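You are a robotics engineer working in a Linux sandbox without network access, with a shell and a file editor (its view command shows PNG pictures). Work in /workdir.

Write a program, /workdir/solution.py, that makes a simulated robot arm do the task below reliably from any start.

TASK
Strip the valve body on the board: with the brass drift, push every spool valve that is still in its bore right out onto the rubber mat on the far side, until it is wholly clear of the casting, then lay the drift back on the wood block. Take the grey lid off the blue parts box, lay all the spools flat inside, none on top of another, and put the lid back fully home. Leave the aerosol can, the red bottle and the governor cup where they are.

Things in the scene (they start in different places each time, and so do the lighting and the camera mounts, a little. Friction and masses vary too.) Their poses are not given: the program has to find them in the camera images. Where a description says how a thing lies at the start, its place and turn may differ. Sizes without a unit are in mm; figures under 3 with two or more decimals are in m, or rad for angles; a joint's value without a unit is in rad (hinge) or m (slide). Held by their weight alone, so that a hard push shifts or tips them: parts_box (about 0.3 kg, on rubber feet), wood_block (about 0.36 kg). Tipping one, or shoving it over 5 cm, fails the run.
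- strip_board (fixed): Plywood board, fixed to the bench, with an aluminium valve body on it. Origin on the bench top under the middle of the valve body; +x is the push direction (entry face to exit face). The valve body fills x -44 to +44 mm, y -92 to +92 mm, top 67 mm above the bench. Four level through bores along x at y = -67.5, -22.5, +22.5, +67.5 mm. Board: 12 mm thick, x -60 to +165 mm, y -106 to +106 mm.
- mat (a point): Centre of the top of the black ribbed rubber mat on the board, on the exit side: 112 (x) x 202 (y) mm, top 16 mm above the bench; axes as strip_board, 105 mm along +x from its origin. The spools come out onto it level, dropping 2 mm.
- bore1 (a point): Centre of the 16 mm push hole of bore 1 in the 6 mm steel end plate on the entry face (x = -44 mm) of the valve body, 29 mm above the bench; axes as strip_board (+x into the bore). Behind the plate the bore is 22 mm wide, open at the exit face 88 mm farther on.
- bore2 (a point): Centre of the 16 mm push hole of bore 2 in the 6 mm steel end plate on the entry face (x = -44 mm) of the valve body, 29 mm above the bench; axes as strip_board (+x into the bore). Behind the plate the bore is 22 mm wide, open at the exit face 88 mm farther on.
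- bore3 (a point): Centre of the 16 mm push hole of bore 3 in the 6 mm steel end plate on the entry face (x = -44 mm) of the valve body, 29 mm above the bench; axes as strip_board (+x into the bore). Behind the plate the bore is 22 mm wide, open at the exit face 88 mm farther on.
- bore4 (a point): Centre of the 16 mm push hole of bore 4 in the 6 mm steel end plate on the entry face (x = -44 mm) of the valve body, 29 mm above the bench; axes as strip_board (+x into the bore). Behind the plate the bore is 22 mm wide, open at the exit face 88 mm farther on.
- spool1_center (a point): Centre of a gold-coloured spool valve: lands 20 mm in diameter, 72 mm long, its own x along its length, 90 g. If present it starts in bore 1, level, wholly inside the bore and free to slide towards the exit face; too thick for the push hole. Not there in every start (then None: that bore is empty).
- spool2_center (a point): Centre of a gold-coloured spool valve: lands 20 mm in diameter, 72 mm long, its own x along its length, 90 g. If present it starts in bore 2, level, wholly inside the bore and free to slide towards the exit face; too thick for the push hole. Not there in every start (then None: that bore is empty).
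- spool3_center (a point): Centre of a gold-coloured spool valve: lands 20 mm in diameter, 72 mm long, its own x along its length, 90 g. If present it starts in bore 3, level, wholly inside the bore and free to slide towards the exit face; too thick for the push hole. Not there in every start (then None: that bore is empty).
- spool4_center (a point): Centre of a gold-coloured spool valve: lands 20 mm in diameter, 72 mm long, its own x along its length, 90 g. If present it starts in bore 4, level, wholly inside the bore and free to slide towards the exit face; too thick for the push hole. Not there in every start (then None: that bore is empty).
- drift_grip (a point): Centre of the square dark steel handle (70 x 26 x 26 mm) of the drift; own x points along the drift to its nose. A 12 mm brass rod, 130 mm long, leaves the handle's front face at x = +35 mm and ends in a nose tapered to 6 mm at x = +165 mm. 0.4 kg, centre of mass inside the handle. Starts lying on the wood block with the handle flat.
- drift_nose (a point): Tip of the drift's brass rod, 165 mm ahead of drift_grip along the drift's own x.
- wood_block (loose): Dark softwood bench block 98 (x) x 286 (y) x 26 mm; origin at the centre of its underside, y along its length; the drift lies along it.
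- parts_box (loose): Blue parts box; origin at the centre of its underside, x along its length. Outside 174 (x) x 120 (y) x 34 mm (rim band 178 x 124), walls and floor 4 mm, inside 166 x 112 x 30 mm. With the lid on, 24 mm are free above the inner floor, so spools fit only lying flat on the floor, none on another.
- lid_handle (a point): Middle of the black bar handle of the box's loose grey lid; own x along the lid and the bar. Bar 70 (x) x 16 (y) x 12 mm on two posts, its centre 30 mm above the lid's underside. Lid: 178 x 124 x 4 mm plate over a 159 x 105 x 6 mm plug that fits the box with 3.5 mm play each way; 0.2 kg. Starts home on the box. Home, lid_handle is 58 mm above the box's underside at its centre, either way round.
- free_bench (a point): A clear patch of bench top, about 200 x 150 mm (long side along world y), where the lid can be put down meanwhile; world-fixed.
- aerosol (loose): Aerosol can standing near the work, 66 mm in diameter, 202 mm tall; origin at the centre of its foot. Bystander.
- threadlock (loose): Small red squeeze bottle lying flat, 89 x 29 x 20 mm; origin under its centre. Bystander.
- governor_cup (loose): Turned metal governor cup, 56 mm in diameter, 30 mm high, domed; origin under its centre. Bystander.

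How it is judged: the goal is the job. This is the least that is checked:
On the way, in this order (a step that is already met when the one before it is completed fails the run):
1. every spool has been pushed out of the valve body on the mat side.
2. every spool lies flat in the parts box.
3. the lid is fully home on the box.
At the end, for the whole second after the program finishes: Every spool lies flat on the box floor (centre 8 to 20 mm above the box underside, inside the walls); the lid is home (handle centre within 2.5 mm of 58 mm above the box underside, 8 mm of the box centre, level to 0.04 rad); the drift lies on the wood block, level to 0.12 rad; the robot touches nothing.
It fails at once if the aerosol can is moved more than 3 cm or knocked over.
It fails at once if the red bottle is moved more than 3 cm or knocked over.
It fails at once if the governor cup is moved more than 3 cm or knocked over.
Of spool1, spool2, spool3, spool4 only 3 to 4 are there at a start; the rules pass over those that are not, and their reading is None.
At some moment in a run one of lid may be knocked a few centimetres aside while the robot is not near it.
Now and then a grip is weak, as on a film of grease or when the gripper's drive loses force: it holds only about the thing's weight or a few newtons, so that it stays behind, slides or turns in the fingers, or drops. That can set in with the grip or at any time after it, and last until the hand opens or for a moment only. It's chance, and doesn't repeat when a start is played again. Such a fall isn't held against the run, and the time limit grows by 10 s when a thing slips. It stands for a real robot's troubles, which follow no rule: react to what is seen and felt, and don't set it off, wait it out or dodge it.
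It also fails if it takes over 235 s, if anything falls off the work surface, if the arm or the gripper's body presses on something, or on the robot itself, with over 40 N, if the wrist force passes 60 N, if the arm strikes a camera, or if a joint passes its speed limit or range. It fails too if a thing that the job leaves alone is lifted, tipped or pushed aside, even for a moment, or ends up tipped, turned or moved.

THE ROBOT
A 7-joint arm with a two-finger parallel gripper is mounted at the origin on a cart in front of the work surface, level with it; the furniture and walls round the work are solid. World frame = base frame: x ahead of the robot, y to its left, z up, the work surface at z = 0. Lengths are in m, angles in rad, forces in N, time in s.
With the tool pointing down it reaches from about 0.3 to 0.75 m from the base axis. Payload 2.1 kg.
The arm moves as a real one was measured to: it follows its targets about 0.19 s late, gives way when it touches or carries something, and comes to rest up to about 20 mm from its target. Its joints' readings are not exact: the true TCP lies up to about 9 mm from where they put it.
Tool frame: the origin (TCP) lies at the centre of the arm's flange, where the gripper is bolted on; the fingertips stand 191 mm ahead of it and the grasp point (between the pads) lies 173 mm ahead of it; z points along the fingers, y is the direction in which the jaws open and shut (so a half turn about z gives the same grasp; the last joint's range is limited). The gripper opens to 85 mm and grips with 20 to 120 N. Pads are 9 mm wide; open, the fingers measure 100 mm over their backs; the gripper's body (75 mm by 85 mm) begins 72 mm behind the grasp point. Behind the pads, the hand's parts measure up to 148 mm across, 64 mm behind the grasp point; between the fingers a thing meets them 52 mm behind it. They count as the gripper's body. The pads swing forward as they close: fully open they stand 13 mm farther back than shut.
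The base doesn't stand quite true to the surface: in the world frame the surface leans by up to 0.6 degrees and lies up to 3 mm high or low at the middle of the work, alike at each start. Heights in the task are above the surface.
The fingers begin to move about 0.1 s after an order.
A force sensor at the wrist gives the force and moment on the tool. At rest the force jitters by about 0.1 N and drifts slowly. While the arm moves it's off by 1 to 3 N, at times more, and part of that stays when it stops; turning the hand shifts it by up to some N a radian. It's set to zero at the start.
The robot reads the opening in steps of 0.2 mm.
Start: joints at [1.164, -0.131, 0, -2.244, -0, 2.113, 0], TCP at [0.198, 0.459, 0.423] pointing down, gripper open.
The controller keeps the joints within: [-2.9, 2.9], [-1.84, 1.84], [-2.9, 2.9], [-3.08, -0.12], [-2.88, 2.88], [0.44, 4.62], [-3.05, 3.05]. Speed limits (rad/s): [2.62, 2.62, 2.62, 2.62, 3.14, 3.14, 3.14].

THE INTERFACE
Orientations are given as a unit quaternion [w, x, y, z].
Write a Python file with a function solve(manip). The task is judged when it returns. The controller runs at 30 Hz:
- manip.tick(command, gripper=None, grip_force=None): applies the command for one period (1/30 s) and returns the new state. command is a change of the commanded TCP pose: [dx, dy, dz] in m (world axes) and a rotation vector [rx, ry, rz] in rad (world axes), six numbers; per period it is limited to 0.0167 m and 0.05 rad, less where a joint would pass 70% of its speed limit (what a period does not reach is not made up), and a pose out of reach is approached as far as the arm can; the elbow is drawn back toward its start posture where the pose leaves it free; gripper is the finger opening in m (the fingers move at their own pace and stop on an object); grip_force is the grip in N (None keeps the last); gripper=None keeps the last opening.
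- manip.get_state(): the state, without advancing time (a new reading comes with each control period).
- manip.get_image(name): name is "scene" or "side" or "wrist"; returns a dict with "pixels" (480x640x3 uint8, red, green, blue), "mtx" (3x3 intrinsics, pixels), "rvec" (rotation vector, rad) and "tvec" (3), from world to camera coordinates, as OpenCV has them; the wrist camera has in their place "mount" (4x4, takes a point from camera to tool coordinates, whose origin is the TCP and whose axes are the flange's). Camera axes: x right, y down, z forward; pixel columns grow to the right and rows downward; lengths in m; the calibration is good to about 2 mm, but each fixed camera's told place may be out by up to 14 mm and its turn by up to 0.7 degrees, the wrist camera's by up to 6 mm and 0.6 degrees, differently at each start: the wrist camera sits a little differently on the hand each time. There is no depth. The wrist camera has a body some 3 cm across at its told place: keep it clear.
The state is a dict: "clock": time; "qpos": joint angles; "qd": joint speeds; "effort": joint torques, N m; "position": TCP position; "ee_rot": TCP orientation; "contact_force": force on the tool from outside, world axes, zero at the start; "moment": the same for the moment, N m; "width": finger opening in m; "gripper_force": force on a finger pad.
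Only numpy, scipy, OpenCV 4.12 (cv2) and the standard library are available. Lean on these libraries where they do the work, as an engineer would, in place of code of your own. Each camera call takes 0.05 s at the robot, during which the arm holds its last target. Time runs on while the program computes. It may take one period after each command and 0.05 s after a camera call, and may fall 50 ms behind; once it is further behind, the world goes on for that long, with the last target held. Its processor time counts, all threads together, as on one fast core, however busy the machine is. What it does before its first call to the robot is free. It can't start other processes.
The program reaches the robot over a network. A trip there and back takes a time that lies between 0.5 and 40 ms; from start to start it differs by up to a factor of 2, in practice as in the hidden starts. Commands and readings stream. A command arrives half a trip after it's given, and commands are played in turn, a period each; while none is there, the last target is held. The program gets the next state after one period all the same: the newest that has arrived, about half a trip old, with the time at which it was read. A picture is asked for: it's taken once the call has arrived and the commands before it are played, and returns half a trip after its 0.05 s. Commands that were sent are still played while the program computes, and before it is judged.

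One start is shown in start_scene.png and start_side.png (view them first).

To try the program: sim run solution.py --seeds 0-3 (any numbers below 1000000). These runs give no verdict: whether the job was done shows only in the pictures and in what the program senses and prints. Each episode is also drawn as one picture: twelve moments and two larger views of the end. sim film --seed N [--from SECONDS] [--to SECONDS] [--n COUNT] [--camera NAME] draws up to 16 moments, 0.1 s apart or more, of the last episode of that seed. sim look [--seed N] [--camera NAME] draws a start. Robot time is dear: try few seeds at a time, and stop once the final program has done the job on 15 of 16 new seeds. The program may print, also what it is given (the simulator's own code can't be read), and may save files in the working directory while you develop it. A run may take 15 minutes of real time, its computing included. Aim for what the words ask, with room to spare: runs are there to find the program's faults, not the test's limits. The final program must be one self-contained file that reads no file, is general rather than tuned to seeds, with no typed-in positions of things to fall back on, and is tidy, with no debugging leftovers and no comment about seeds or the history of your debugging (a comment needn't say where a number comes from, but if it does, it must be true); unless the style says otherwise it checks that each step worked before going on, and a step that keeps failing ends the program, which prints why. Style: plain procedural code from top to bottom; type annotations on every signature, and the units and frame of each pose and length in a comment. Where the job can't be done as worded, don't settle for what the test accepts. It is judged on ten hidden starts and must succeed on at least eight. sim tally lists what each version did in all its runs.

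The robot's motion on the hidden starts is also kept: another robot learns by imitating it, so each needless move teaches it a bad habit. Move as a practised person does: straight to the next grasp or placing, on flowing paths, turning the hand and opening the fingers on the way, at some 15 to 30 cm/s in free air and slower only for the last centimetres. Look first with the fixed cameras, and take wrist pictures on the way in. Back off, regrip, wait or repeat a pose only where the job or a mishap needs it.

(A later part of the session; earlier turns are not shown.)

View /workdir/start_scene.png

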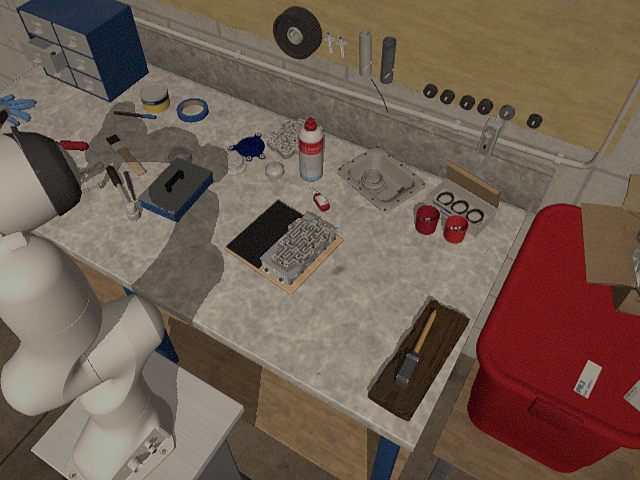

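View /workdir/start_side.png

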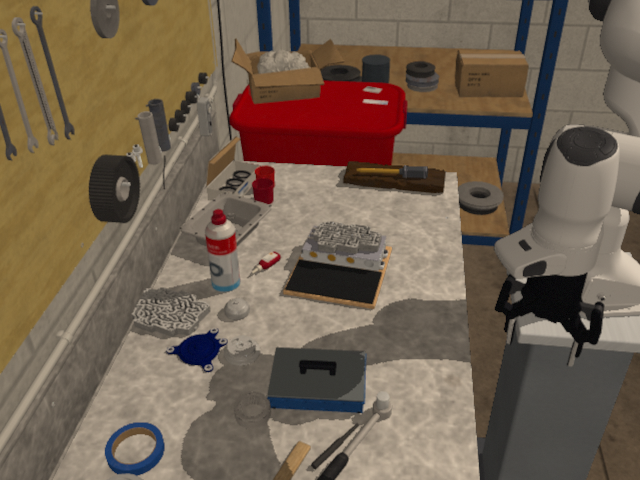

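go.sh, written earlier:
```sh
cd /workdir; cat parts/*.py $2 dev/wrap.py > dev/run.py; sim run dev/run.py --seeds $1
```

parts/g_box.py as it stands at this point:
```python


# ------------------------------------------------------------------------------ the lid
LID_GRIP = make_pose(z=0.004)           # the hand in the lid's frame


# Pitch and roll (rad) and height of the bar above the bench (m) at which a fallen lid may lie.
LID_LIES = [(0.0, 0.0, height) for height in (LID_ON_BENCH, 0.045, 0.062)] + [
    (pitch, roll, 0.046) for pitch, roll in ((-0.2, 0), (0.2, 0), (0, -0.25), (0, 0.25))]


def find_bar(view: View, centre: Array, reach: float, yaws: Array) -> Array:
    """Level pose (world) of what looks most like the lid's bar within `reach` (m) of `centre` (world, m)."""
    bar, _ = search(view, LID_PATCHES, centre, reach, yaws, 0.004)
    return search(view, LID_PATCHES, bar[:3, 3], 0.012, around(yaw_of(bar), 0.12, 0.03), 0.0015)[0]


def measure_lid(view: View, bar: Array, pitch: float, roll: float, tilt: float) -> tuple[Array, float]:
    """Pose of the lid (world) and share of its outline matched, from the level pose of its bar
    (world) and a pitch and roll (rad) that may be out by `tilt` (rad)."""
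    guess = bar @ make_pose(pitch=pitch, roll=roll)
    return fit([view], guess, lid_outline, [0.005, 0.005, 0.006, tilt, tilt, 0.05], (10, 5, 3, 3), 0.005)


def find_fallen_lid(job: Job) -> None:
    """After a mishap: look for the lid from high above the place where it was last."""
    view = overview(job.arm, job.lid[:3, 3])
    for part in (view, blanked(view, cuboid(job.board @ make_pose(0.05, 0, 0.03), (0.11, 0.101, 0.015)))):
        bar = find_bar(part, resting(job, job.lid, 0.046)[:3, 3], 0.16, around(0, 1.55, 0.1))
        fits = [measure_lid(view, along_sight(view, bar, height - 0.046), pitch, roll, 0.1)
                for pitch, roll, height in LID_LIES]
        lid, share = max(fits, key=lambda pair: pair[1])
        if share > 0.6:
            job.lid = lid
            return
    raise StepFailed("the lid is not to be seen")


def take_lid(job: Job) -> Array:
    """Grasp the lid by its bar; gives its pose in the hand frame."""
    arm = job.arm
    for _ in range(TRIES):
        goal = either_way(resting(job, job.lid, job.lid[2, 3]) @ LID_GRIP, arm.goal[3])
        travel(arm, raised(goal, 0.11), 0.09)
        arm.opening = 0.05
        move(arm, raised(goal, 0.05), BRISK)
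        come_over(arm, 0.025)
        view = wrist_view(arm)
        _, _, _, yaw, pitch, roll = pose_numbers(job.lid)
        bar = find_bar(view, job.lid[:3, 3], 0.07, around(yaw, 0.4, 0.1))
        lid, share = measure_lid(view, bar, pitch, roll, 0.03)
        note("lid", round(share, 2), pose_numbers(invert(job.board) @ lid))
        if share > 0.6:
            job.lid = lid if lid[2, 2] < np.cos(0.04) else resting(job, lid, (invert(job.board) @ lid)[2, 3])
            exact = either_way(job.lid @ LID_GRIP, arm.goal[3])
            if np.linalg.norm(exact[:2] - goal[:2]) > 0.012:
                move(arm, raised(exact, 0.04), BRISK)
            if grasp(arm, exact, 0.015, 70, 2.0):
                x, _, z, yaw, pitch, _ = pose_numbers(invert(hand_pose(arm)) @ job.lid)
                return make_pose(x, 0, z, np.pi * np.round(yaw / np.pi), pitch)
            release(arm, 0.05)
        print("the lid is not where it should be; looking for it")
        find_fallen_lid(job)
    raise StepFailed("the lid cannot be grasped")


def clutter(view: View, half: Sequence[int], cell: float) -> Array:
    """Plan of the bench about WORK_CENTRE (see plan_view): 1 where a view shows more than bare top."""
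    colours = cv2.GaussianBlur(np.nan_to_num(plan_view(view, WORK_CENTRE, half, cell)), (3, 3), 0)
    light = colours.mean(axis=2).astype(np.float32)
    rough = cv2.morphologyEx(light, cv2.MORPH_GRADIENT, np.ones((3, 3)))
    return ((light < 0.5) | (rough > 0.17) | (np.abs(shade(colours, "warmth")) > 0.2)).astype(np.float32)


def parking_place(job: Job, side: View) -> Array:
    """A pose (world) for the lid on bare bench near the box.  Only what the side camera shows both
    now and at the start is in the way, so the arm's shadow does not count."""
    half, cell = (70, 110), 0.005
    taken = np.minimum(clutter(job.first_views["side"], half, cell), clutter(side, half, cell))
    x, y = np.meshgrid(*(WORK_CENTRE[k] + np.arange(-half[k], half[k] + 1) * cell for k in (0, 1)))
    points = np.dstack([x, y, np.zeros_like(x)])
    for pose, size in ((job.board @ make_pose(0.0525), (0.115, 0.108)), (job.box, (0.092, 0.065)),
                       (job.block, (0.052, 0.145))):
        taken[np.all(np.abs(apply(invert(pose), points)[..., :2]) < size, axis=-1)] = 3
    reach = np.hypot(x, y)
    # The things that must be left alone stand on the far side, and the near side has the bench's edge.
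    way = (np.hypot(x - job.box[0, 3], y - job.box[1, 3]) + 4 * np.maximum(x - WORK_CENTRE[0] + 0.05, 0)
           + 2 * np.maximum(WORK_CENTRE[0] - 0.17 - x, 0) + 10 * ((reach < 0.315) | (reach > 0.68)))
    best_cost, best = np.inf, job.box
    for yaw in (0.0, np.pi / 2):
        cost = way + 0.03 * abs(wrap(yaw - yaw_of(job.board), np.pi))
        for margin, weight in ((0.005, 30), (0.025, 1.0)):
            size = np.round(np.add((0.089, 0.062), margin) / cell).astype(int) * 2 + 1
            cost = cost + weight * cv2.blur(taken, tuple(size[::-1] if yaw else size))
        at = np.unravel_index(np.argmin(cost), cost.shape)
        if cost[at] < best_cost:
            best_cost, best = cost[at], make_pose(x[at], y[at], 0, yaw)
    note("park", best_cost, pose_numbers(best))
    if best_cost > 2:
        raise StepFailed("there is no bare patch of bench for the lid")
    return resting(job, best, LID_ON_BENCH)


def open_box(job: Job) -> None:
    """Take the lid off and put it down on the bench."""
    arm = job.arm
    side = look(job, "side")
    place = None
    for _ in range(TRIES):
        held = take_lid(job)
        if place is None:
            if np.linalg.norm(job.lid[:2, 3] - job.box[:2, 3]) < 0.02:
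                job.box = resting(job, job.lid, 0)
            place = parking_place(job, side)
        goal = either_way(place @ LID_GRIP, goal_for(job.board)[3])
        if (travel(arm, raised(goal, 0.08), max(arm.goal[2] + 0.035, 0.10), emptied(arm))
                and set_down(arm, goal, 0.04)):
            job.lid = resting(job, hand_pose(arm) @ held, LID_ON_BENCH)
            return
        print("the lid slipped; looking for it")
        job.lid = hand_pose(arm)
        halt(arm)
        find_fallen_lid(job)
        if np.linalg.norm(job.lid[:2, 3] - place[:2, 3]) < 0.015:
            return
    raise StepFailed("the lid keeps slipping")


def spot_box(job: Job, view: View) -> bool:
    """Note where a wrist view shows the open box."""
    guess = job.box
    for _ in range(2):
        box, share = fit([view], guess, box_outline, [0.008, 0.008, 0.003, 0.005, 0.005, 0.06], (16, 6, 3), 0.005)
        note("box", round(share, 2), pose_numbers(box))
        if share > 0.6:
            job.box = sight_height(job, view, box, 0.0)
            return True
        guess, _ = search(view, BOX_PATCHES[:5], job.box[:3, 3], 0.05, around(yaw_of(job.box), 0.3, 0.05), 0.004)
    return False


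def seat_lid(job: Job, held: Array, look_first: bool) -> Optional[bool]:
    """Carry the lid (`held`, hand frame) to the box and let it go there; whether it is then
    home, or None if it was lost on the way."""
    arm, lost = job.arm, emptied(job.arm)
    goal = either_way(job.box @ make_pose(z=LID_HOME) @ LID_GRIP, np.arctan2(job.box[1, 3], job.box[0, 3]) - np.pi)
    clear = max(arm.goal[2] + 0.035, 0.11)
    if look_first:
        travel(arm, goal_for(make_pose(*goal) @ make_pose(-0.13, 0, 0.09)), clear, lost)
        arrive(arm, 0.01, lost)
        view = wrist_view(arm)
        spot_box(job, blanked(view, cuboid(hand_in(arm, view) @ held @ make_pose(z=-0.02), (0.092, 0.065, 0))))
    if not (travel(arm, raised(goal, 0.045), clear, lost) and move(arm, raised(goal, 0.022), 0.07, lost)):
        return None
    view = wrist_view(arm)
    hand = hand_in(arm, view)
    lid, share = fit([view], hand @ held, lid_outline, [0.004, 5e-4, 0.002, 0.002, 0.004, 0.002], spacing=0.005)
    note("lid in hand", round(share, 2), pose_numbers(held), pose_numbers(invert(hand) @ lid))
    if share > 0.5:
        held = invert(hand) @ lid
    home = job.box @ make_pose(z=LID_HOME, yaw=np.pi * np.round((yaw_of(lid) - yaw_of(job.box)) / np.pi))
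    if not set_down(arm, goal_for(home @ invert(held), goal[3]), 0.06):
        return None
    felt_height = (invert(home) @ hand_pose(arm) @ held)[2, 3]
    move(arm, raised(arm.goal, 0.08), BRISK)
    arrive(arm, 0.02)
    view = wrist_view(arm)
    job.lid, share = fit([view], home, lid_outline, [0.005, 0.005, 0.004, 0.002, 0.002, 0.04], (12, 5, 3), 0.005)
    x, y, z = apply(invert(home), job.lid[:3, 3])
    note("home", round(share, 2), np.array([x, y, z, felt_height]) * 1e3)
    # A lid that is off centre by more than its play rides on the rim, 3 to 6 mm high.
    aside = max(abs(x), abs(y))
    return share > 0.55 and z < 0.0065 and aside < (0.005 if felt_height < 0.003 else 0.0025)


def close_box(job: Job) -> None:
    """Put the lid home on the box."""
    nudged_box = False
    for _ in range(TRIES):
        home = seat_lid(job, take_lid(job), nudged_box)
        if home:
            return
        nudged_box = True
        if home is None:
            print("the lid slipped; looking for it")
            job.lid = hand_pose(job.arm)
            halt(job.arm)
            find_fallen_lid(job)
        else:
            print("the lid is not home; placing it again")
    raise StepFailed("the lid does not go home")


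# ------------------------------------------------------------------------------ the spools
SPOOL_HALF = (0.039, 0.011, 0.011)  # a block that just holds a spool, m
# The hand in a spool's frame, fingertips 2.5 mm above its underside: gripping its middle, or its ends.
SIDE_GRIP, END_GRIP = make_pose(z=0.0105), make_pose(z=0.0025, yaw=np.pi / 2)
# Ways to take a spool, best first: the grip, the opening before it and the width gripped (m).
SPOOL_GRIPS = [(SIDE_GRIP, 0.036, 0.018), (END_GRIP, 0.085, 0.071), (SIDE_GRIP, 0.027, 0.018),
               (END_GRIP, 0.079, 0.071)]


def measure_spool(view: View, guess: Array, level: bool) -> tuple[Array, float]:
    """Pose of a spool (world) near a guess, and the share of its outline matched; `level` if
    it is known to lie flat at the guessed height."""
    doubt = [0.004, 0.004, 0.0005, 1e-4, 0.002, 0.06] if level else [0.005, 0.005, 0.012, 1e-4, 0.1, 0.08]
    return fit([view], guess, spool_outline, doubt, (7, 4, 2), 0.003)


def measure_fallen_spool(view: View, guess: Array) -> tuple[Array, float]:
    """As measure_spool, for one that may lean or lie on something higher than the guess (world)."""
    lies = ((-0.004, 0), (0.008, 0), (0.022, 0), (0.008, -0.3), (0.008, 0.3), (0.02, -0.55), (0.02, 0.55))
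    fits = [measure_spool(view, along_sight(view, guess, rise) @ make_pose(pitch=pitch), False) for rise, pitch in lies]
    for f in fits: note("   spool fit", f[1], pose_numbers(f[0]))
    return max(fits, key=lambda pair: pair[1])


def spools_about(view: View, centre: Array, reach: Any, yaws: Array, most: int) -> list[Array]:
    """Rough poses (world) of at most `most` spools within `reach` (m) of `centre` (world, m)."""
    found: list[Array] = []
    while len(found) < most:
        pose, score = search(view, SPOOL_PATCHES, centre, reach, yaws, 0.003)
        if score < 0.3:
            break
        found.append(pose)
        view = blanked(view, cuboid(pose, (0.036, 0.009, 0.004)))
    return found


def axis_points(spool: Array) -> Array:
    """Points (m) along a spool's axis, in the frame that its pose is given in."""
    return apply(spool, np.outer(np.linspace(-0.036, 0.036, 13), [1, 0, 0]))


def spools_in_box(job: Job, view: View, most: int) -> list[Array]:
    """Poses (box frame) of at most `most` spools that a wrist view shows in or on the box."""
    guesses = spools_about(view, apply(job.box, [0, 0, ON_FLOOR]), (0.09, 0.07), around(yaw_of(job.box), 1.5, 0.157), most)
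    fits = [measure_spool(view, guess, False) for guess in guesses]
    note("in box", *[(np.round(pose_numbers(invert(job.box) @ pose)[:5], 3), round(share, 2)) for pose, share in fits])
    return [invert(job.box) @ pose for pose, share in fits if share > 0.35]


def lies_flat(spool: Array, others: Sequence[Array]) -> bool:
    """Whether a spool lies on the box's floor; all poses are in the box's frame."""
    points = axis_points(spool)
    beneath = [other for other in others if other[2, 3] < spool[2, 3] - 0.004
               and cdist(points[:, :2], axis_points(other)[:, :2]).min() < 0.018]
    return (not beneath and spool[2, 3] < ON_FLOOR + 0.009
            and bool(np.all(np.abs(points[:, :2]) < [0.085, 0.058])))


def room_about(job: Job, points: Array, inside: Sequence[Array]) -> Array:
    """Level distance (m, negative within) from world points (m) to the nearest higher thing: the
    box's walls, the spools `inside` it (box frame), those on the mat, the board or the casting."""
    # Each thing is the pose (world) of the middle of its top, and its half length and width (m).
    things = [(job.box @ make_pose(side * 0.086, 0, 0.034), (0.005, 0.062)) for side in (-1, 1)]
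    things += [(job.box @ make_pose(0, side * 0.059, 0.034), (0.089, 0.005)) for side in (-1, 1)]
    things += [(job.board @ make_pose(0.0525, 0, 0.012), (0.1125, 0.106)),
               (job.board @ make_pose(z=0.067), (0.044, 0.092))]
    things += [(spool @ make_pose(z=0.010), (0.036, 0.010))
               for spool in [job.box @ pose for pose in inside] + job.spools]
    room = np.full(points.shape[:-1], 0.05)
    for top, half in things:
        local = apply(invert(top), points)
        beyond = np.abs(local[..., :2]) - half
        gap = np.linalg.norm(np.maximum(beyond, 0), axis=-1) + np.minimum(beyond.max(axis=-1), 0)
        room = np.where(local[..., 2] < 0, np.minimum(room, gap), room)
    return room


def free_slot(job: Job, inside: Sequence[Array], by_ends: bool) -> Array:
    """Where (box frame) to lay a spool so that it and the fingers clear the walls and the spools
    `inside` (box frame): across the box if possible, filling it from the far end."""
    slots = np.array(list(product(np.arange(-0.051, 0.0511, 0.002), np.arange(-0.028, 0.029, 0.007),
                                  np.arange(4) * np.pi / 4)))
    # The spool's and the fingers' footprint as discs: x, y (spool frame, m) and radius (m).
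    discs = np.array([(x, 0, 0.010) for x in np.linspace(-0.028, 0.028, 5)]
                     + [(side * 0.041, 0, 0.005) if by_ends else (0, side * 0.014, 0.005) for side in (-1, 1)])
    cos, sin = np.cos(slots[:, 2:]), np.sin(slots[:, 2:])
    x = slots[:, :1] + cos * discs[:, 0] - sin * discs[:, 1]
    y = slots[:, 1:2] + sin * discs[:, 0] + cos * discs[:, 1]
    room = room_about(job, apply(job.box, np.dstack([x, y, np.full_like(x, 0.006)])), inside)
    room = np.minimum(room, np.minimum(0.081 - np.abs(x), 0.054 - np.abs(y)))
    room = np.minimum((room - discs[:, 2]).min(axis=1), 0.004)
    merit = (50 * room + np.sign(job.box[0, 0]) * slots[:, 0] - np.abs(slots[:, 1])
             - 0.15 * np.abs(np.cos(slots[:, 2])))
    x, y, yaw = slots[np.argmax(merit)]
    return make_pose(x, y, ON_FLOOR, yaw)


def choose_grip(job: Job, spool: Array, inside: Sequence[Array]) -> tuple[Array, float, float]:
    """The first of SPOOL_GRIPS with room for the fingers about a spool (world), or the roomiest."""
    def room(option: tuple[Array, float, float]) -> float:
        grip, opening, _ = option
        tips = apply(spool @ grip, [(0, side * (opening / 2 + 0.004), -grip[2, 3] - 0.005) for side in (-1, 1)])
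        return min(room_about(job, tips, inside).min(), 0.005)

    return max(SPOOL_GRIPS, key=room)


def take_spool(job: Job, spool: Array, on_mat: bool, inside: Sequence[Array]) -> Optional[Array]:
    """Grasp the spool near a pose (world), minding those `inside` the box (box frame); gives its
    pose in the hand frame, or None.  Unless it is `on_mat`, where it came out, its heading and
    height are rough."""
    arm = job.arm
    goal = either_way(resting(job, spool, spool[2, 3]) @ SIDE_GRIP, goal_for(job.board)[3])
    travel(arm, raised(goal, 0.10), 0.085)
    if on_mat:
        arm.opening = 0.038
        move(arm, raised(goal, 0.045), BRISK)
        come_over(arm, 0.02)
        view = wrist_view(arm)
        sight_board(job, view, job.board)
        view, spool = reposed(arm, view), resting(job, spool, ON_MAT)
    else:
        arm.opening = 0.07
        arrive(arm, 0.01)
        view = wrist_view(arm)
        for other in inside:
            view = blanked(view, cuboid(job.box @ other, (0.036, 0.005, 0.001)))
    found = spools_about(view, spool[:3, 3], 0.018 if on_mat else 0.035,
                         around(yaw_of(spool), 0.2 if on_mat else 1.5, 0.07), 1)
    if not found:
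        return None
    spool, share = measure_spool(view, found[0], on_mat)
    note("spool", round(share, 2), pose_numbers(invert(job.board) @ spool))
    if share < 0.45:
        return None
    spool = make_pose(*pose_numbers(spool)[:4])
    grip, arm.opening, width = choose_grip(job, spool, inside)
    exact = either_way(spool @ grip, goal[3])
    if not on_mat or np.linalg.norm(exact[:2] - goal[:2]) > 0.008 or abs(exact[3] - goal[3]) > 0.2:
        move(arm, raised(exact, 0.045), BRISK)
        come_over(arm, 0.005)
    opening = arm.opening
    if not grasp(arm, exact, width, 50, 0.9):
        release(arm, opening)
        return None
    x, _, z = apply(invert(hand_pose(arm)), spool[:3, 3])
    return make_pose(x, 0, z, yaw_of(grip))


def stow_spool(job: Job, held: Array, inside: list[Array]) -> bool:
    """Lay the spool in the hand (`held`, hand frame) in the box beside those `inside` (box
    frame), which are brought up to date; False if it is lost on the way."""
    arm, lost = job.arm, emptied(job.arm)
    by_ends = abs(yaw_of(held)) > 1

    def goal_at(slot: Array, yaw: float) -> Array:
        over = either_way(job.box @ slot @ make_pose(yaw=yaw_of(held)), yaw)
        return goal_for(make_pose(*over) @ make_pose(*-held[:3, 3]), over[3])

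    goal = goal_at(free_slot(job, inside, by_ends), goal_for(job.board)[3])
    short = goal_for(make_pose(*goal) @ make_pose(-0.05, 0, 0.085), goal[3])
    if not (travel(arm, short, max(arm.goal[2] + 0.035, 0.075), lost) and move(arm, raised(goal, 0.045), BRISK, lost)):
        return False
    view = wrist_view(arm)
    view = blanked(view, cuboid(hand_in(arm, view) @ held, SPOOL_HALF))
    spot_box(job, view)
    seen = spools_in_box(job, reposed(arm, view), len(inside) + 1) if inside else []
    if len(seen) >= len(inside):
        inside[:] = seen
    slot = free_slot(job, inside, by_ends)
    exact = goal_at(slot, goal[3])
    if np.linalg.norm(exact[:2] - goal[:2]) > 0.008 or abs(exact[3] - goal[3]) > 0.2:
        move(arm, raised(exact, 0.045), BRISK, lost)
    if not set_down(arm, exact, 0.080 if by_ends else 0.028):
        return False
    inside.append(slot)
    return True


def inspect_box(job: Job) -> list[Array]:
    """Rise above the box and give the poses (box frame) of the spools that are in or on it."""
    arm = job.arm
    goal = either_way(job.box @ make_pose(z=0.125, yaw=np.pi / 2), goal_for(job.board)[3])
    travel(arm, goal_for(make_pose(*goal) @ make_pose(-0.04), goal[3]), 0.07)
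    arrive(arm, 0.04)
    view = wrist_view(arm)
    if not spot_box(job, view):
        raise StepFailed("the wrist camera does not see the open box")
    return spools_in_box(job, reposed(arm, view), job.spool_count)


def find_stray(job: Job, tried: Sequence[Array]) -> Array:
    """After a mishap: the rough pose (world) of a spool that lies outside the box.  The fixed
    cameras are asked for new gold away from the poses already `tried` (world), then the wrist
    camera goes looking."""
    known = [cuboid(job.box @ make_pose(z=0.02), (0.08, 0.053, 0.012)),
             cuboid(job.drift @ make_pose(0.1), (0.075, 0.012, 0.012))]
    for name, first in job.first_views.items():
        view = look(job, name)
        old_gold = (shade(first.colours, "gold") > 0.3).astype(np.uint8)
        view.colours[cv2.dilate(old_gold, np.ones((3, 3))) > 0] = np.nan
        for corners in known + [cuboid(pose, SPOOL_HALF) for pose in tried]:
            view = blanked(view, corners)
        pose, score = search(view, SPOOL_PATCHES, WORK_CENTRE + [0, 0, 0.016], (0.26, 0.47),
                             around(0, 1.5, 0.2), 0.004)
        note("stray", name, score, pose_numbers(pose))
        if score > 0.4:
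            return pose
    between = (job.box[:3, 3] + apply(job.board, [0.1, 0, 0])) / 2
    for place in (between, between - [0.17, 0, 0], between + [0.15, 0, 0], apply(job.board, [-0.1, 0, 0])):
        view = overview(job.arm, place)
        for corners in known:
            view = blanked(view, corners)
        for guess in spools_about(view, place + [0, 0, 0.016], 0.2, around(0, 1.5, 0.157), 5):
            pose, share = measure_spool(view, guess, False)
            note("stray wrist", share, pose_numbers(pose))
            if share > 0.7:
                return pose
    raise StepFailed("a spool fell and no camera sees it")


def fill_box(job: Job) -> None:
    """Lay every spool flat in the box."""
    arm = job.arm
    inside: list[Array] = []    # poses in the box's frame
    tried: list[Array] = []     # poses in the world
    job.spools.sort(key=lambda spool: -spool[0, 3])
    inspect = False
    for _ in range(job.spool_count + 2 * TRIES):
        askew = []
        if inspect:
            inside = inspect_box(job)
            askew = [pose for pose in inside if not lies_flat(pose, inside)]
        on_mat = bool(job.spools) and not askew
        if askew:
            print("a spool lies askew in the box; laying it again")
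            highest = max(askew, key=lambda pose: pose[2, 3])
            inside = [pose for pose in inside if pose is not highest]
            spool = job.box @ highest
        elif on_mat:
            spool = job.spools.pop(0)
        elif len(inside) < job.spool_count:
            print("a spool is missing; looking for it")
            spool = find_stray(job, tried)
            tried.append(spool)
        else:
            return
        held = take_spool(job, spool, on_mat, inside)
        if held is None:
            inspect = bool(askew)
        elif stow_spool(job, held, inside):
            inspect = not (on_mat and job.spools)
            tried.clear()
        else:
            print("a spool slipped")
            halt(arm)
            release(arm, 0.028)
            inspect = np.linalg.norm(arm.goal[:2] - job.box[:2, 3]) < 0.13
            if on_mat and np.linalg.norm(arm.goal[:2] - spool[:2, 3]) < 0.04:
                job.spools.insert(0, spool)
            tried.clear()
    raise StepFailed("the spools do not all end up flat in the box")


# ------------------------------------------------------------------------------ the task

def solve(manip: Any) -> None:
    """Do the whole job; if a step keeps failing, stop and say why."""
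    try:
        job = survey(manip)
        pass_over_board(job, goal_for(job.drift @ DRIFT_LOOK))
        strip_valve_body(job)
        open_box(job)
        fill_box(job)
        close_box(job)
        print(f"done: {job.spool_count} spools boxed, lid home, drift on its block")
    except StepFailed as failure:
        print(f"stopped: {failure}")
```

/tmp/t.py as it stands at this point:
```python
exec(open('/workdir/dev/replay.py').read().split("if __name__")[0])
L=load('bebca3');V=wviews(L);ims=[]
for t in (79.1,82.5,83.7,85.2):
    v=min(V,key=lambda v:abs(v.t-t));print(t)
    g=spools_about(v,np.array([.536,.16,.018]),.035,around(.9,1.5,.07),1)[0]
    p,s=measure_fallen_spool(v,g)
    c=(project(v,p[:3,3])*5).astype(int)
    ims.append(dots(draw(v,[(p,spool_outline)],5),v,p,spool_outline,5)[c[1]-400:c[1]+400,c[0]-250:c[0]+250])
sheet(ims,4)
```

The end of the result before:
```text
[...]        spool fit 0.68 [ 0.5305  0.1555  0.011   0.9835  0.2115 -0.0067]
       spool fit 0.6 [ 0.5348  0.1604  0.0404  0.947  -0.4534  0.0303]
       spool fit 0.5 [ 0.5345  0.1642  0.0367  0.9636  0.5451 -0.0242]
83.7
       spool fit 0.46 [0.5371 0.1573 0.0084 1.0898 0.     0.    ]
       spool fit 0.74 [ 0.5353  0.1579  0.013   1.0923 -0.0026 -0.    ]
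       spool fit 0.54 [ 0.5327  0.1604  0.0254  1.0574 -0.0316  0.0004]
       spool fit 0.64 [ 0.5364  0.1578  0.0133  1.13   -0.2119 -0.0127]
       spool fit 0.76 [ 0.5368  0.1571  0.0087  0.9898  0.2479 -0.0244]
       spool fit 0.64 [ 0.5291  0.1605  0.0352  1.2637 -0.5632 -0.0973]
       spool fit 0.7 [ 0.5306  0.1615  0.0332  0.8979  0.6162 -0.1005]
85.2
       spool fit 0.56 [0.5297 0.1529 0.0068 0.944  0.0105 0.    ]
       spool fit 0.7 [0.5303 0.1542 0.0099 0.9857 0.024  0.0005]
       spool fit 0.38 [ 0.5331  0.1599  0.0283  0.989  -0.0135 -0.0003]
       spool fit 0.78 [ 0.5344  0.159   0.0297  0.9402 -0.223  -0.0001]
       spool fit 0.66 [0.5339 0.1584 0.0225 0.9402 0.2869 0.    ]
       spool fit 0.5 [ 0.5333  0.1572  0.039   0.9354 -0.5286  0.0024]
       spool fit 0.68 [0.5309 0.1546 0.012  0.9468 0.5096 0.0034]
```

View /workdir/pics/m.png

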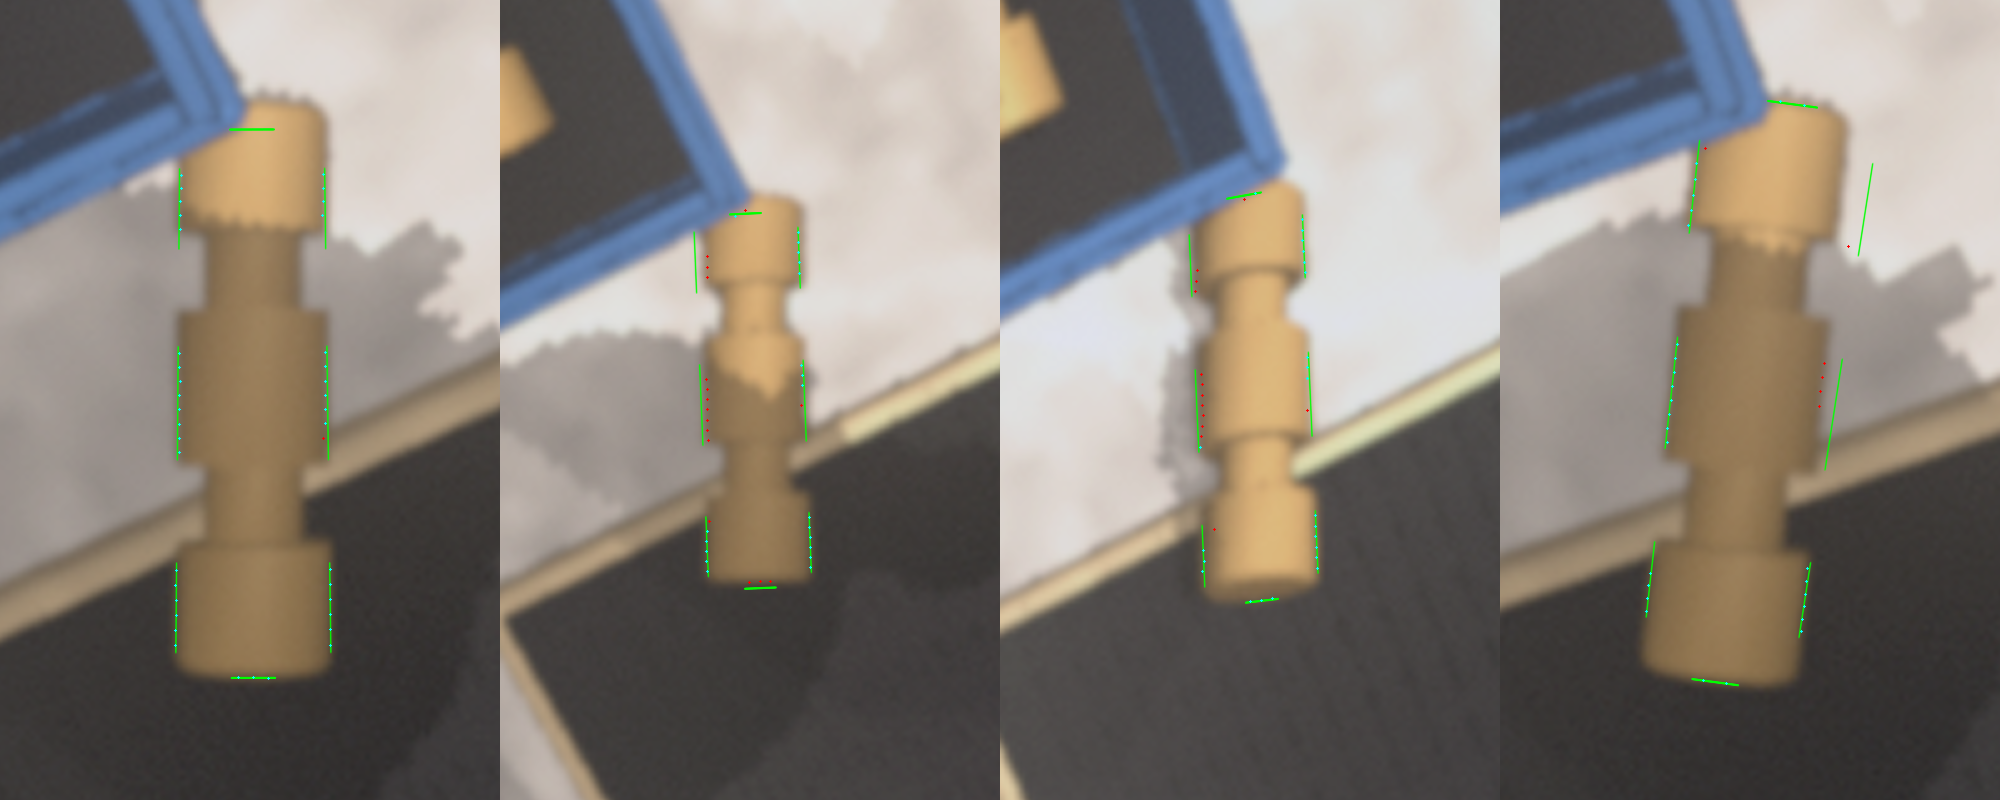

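```bash
cd /workdir; export OPENBLAS_NUM_THREADS=1; python3 - <<'E'
exec(open('dev/ed.py').read())
ed('g_box.py',('def measure_spool','def spools_about'),'''def measure_spool(views: Sequence[View], guess: Array, rise: float, tilt: float) -> tuple[Array, float]:
    """Pose of a spool (world) and share of its outline matched, from a guess that may be out
    by `rise` (m) in height and `tilt` (rad) in pitch."""
    return fit(views, guess, spool_outline, [0.004, 0.004, rise, 1e-4, tilt, 0.07], (7, 4, 2), 0.003)


''',
'measure_spool(view, guess, False) for guess in guesses','measure_spool([view], guess, 0.01, 0.1) for guess in guesses',
('def take_spool','def stow_spool'),'''def spot_on_mat(job: Job, spool: Array) -> Optional[Array]:
    """Come down towards a spool that should lie near a pose (world) on the mat, where it came
    out; gives its pose (world) as seen on the way, or None."""
    arm = job.arm
    goal = goal_for(resting(job, spool, ON_MAT) @ SIDE_GRIP)
    goal = either_way(make_pose(*goal), goal_for(job.board)[3])
    travel(arm, raised(goal, 0.10), 0.085)
    arm.opening = 0.038
    move(arm, raised(goal, 0.045), BRISK)
    come_over(arm, 0.02)
    view = wrist_view(arm)
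    sight_board(job, view, job.board)
    view = reposed(arm, view)
    for guess in spools_about(view, resting(job, spool, ON_MAT)[:3, 3], 0.018, around(yaw_of(spool), 0.2, 0.07), 1):
        spool, share = measure_spool([view], guess, 0.0005, 0.002)
        note("spool", round(share, 2), pose_numbers(invert(job.board) @ spool))
        if share > 0.5:
            return spool
    return None


def spot_fallen(job: Job, spool: Array, inside: Sequence[Array]) -> Optional[Array]:
    """After a mishap: the pose (world) of the spool that lies or leans near a rough pose (world),
    and is none of those `inside` the box (box frame), or None.  Two views give its height."""
    arm = job.arm
    goal = either_way(make_pose(*spool[:3, 3], yaw_of(spool)), goal_for(job.board)[3])
    aside = -0.07 * np.sign(make_pose(*goal)[:3, 1] @ goal[:3])
    views = []
    for offset in (make_pose(-0.03, aside, 0.115), make_pose(-0.015, 0, 0.10)):
        travel(arm, goal_for(make_pose(*goal) @ offset, goal[3]), 0.085)
        arm.opening = 0.07
        arrive(arm, 0.012)
        views.append(wrist_view(arm))
    view = views[1]
    for other in inside:
        view = blanked(view, cuboid(job.box @ other, (0.036, 0.005, 0.001)))
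    fits = [measure_spool(views, along_sight(view, guess, rise), 0.012, 0.25)
            for guess in spools_about(view, spool[:3, 3], 0.035, around(yaw_of(spool), 1.5, 0.07), 1)
            for rise in (-0.012, 0.0, 0.012, 0.024)]
    for f in fits: note("   spool fit", f[1], pose_numbers(f[0]))
    spool, share = max(fits, key=lambda pair: pair[1], default=(spool, 0.0))
    return spool if share > 0.4 else None


def take_spool(job: Job, spool: Array, inside: Sequence[Array], misses: int) -> Optional[Array]:
    """From above it, grasp the spool at a pose (world), minding those `inside` the box (box
    frame) and the grasps already missed; gives its pose in the hand frame, or None."""
    arm = job.arm
    _, _, _, _, pitch, _ = pose_numbers(spool)
    spool = make_pose(*spool[:3, 3], yaw_of(spool), pitch if abs(pitch) > 0.15 else 0.0)
    grip, opening, width = ranked_grips(job, spool, inside)[misses % 2]
    goal = either_way(spool @ grip, arm.goal[3])
    arm.opening = opening
    if np.linalg.norm(goal[:2] - arm.goal[:2]) > 0.008 or np.linalg.norm(goal[3:] - arm.goal[3:]) > 0.15:
        move(arm, raised(goal, 0.045), BRISK)
        come_over(arm, 0.005)
    if not grasp(arm, goal, width, 50, 0.9):
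        release(arm, opening)
        return None
    x, _, z = apply(invert(hand_pose(arm)), spool[:3, 3])
    return make_pose(x, 0, z, yaw_of(grip))


''',
'''def choose_grip(job: Job, spool: Array, inside: Sequence[Array]) -> tuple[Array, float, float]:
    """The first of SPOOL_GRIPS with room for the fingers about a spool (world), or the roomiest."""''',
'''def ranked_grips(job: Job, spool: Array, inside: Sequence[Array]) -> list[tuple[Array, float, float]]:
    """SPOOL_GRIPS for a spool (world), those that are short of room for the fingers last."""''',
'    return max(SPOOL_GRIPS, key=room)','    return sorted(SPOOL_GRIPS, key=room, reverse=True)',
'''            pose, share = measure_spool(view, guess, False)''','''            pose, share = measure_spool([view], guess, 0.004, 0.02)''',
'            if share > 0.7:\n                return pose','            if share > 0.55 and all(np.linalg.norm(pose[:2, 3] - old[:2, 3]) > 0.02 for old in tried):\n                return pose',
('def fill_box','# ------------------------------------------------------------------------------ the task'),'''def fill_box(job: Job) -> None:
    """Lay every spool flat in the box."""
    arm = job.arm
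    inside: list[Array] = []    # poses in the box's frame
    tried: list[Array] = []     # poses (world) at which no spool was found
    job.spools.sort(key=lambda spool: -spool[0, 3])
    inspect, misses = False, 0
    for _ in range(job.spool_count + 2 * TRIES):
        askew = []
        if inspect:
            inside = inspect_box(job)
            askew = [pose for pose in inside if not lies_flat(pose, inside)]
        on_mat = bool(job.spools) and not askew
        if askew:
            print("a spool lies askew in the box; laying it again")
            highest = max(askew, key=lambda pose: pose[2, 3])
            inside = [pose for pose in inside if pose is not highest]
            spool = spot_fallen(job, job.box @ highest, inside)
        elif on_mat:
            spool = spot_on_mat(job, job.spools.pop(0))
        elif len(inside) < job.spool_count:
            print("a spool is missing; looking for it")
            rough = find_stray(job, tried)
            spool = spot_fallen(job, rough, inside)
            tried = tried + [rough] if spool is None else []
        else:
            return
        held = None if spool is None else take_spool(job, spool, inside, 0 if on_mat else misses)
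        misses = misses + 1 if held is None and spool is not None else 0
        if held is None:
            inspect = bool(askew)
        elif stow_spool(job, held, inside):
            inspect = not (on_mat and job.spools)
        else:
            print("a spool slipped")
            halt(arm)
            release(arm, 0.028)
            inspect = np.linalg.norm(arm.goal[:2] - job.box[:2, 3]) < 0.13
            if on_mat and np.linalg.norm(arm.goal[:2] - spool[:2, 3]) < 0.04:
                job.spools.insert(0, spool)
                inspect = False
    raise StepFailed("the spools do not all end up flat in the box")


''')
ed('g_box.py','''    goal = goal_for(resting(job, spool, ON_MAT) @ SIDE_GRIP)
    goal = either_way(make_pose(*goal), goal_for(job.board)[3])
''','''    goal = either_way(resting(job, spool, ON_MAT) @ SIDE_GRIP, goal_for(job.board)[3])
''')
E
cat > /tmp/t.py <<'E'
exec(open('/workdir/dev/replay.py').read().split("if __name__")[0])
L=load('bebca3');V=wviews(L);ims=[]
for ts in ((83.7,79.1),(82.5,79.1),(91.2,85.2),(89.7,85.2),(79.1,85.2)):
    vs=[min(V,key=lambda v:abs(v.t-t)) for t in ts];print(ts,vs[0].camera[:3,3]-vs[1].camera[:3,3])
    g=spools_about(vs[1],np.array([.536,.16,.018]),.035,around(.9,1.5,.07),1)[0]
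    for r in(-.012,0,.012,.024):
        p,s=measure_spool(vs,along_sight(vs[1],g,r),.012,.25);print('  ',round(s,2),pose_numbers(p))
E
python3 /tmp/t.py
```

```text
(83.7, 79.1) [-0.1782  0.0044  0.1463]
   0.34 [ 0.526   0.1474  0.0049  1.0005 -0.3667 -0.0112]
   0.52 [0.5322 0.1578 0.0196 0.9743 0.2826 0.0049]
   0.49 [0.5329 0.1589 0.0219 0.9759 0.226  0.0041]
   0.47 [0.5332 0.1596 0.0233 0.9794 0.1636 0.0032]
(82.5, 79.1) [-0.0123  0.0033  0.1356]
   0.46 [0.5322 0.1562 0.0162 0.945  0.2372 0.0006]
   0.58 [ 0.534   0.1586  0.0229  0.9399  0.0876 -0.    ]
   0.6 [0.5324 0.1583 0.0208 0.9758 0.2827 0.0051]
   0.44 [0.5332 0.1596 0.0222 0.9787 0.1441 0.0028]
(91.2, 85.2) [ 0.069  -0.0065  0.1408]
   0.45 [ 0.5339  0.1585  0.0223  0.9383  0.2495 -0.0002]
   0.55 [ 0.5338  0.1585  0.0219  0.9387  0.1973 -0.0001]
   0.52 [0.5329 0.1591 0.0216 0.9795 0.1682 0.0033]
   0.6 [ 0.5343  0.1589  0.0233  0.935   0.2072 -0.0005]
(89.7, 85.2) [-0.1764  0.0092  0.1494]
   0.38 [ 0.5261  0.1472  0.0043  1.0091 -0.4036 -0.0141]
   0.57 [0.5324 0.1583 0.0202 0.9764 0.2804 0.0051]
   0.49 [0.5333 0.16   0.0236 0.9837 0.1696 0.0037]
   0.58 [0.5332 0.1591 0.0223 0.9956 0.0718 0.002 ]
(79.1, 85.2) [0.0046 0.0027 0.0031]
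   0.72 [0.5309 0.1544 0.0119 0.9502 0.3082 0.0016]
   0.72 [0.5307 0.1548 0.0111 0.981  0.1043 0.0021]
   0.37 [0.5316 0.1558 0.0071 0.9788 0.1572 0.0031]
   0.31 [0.5342 0.1612 0.0239 0.9856 0.0432 0.001 ]
```

```bash
cd /workdir; export OPENBLAS_NUM_THREADS=1; sed "s/__DROPS__/{(0.9,4):0.7,(2.0,2):1.5}/" dev/h_drift.py > /tmp/h.py; cat >> /tmp/h.py <<'E'
_fs=free_slot
def free_slot(job,inside,by_ends):
    if _S['n'].get(0.9)==3: return make_pose((inside[0][0,3]+inside[1][0,3])/2-.004,0,ON_FLOOR+.016,1.2)
    return _fs(job,inside,by_ends)
E
bash dev/go.sh 5 /tmp/h.py | grep -v ' cal \|rings'
```

```text
seed 5: ran (66.64 s, 1.15 s of it while the program computed)
  peaks (forces smoothed over 0.04 s; joint_speed as a share of its limit): {'wrist_N': 14.31, 'joint_speed': 0.57}
  printed:
    0 bores [0.81 0.88 0.71 0.03]
    3.4 sight 0.99 [ -1.6404 -15.93     2.8791  13.0207  -0.8567  -4.8337]
    3.7 sight 0.97 [-1.974   3.9511  0.1576  2.6958  0.0795 -0.477 ]
    4.8 drift high 0.9322033898305084 [ 0.5796 -0.4276  0.0388  3.052   0.0005 -0.0014]
    5.2 drift low 1.0 [-0.4147 -0.0136  0.039   1.4198 -0.0003  0.    ]
    6.6 grasp 0.021593 [1.9133 1.3067 1.4924]
    6.6 held 1.0 [-0.018   0.     -0.009  -0.0081 -0.004   0.    ]
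    8.8 sight 0.92 [ 3.5677  0.9519 -1.6866  3.295  -0.2879  0.0065]
    8.8 pitches [0.025 0.025 0.025 0.025 0.025 0.025]
    12.0 push [0.0225 0.0293] 0.09510877758621684 [-0.0719 -0.7533  0.0231] [ 0.      0.0017 -0.0001]
    15.8 push [-0.0225  0.0293] 0.09508356106752865 [-0.2315  0.018  -0.3278] [-0.0002  0.0001 -0.0004]
    19.6 push [-0.0675  0.0293] 0.09505410052835418 [-0.0015 -0.2611 -0.2527] [-0.0001  0.0008 -0.    ]
    23.3 down [0.0883 1.0405 2.1846] [-0.9228  1.352   0.3314]
    24.2 laid 1.0 [ 0.001   0.0001  0.0025 -0.0068 -0.0058  0.    ]
    27.4 lid 0.91 [ 0.3345  0.0094  0.0622 -1.3767 -0.0023  0.0183]
    29.0 grasp 0.012684 [-1.4713 -0.0089  1.245 ]
    29.0 park 0.3573957228037271 [0.34   0.195  0.     1.5708 0.     0.    ]
    32.1 down [1.468  1.2075 4.6463] [-2.399  -3.2463  5.3987]
    34.3 sight 0.92 [ 0.5676  0.4186 -0.8719  0.8149 -8.4177  1.6976]
    34.3 spool 1.0 [ 0.0881 -0.0672  0.026   0.0058  0.001   0.0057]
    35.6 grasp 0.01661 [1.2915 0.4915 1.6945]
    37.1 box 0.72 [ 0.5099  0.3277  0.0029  0.259  -0.0025  0.0008]
    38.0 down [-0.3991 -0.7703  1.4662] [-0.2585  0.5008 -0.5925]
    40.0 sight 0.93 [-0.2696  0.5909 -0.4539  0.4292 -4.8508  2.1214]
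    40.0 spool 0.88 [ 0.0887 -0.0205  0.0258  0.0212  0.0027  0.0049]
    41.3 grasp 0.01661 [-0.7532  0.4694  1.8597]
    42.8 box 0.75 [ 0.5105  0.3272  0.0028  0.2564 -0.0079  0.0025]
    42.8 in box (array([ 0.053,  0.001,  0.016, -1.572, -0.047]), 0.82)
    43.9 down [-0.4827 -0.6315  1.564 ] [ 0.3309 -0.5486 -0.1061]
    45.8 sight 0.94 [-0.2218  0.1802 -0.1801  0.8108 -5.9984 -2.3668]
    45.8 spool 1.0 [0.0893 0.0249 0.026  0.0147 0.0038 0.0048]
    47.1 grasp 0.01661 [0.1152 0.4318 2.1963]
    48.6 box 0.78 [ 0.5115  0.3253  0.0033  0.2536 -0.0096  0.0016]
    48.6 in box (array([0.02 , 0.001, 0.016, 1.562, 0.064]), 0.92) (array([0.057, 0.001, 0.016, 1.546, 0.078]), 0.9)
    50.1 down [2.112  0.4014 3.6849] [ 0.006  -0.3819  1.9423]
    51.2 box 0.73 [ 0.5115  0.3255  0.0031  0.2549 -0.0073  0.002 ]
    51.2 in box (array([ 0.02 ,  0.002,  0.015,  1.574, -0.025]), 1.0) (array([ 0.049,  0.002,  0.015,  1.563, -0.029]), 0.92) (array([ 0.073, -0.001,  0.015, -1.556,  0.054]), 0.92)
    52.5 lid 0.94 [ 0.2182  0.1862  0.0323  3.081  -0.001  -0.0007]
    54.1 grasp 0.012684 [-0.6887  0.3753  1.0377]
    the lid slipped; looking for it
    58.4 lid 0.78 [ 0.275   0.133   0.0538 -2.2532 -0.1658  0.2112]
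    60.2 grasp 0.012986000000000001 [-0.196   1.0826 -1.6899]
    62.0 box 0.78 [ 0.5115  0.3257  0.0023  0.2556 -0.0055  0.0039]
    62.9 lid in hand 0.88 [-0.0011  0.     -0.0023  3.1416 -0.0022  0.    ] [-0.0016 -0.0002 -0.0016  3.14   -0.0037  0.0011]
    63.9 down [-0.113  -1.3967  1.592 ] [-0.129   0.5445 -0.0876]
    65.2 home 0.91 [ 0.355  -0.7772  1.7507 -1.076 ]
    done: 3 spools boxed, lid home, drift on its block
    log de199a
seed 5 drawn, picture: /workdir/pics/film_22_5.png
1 run
```

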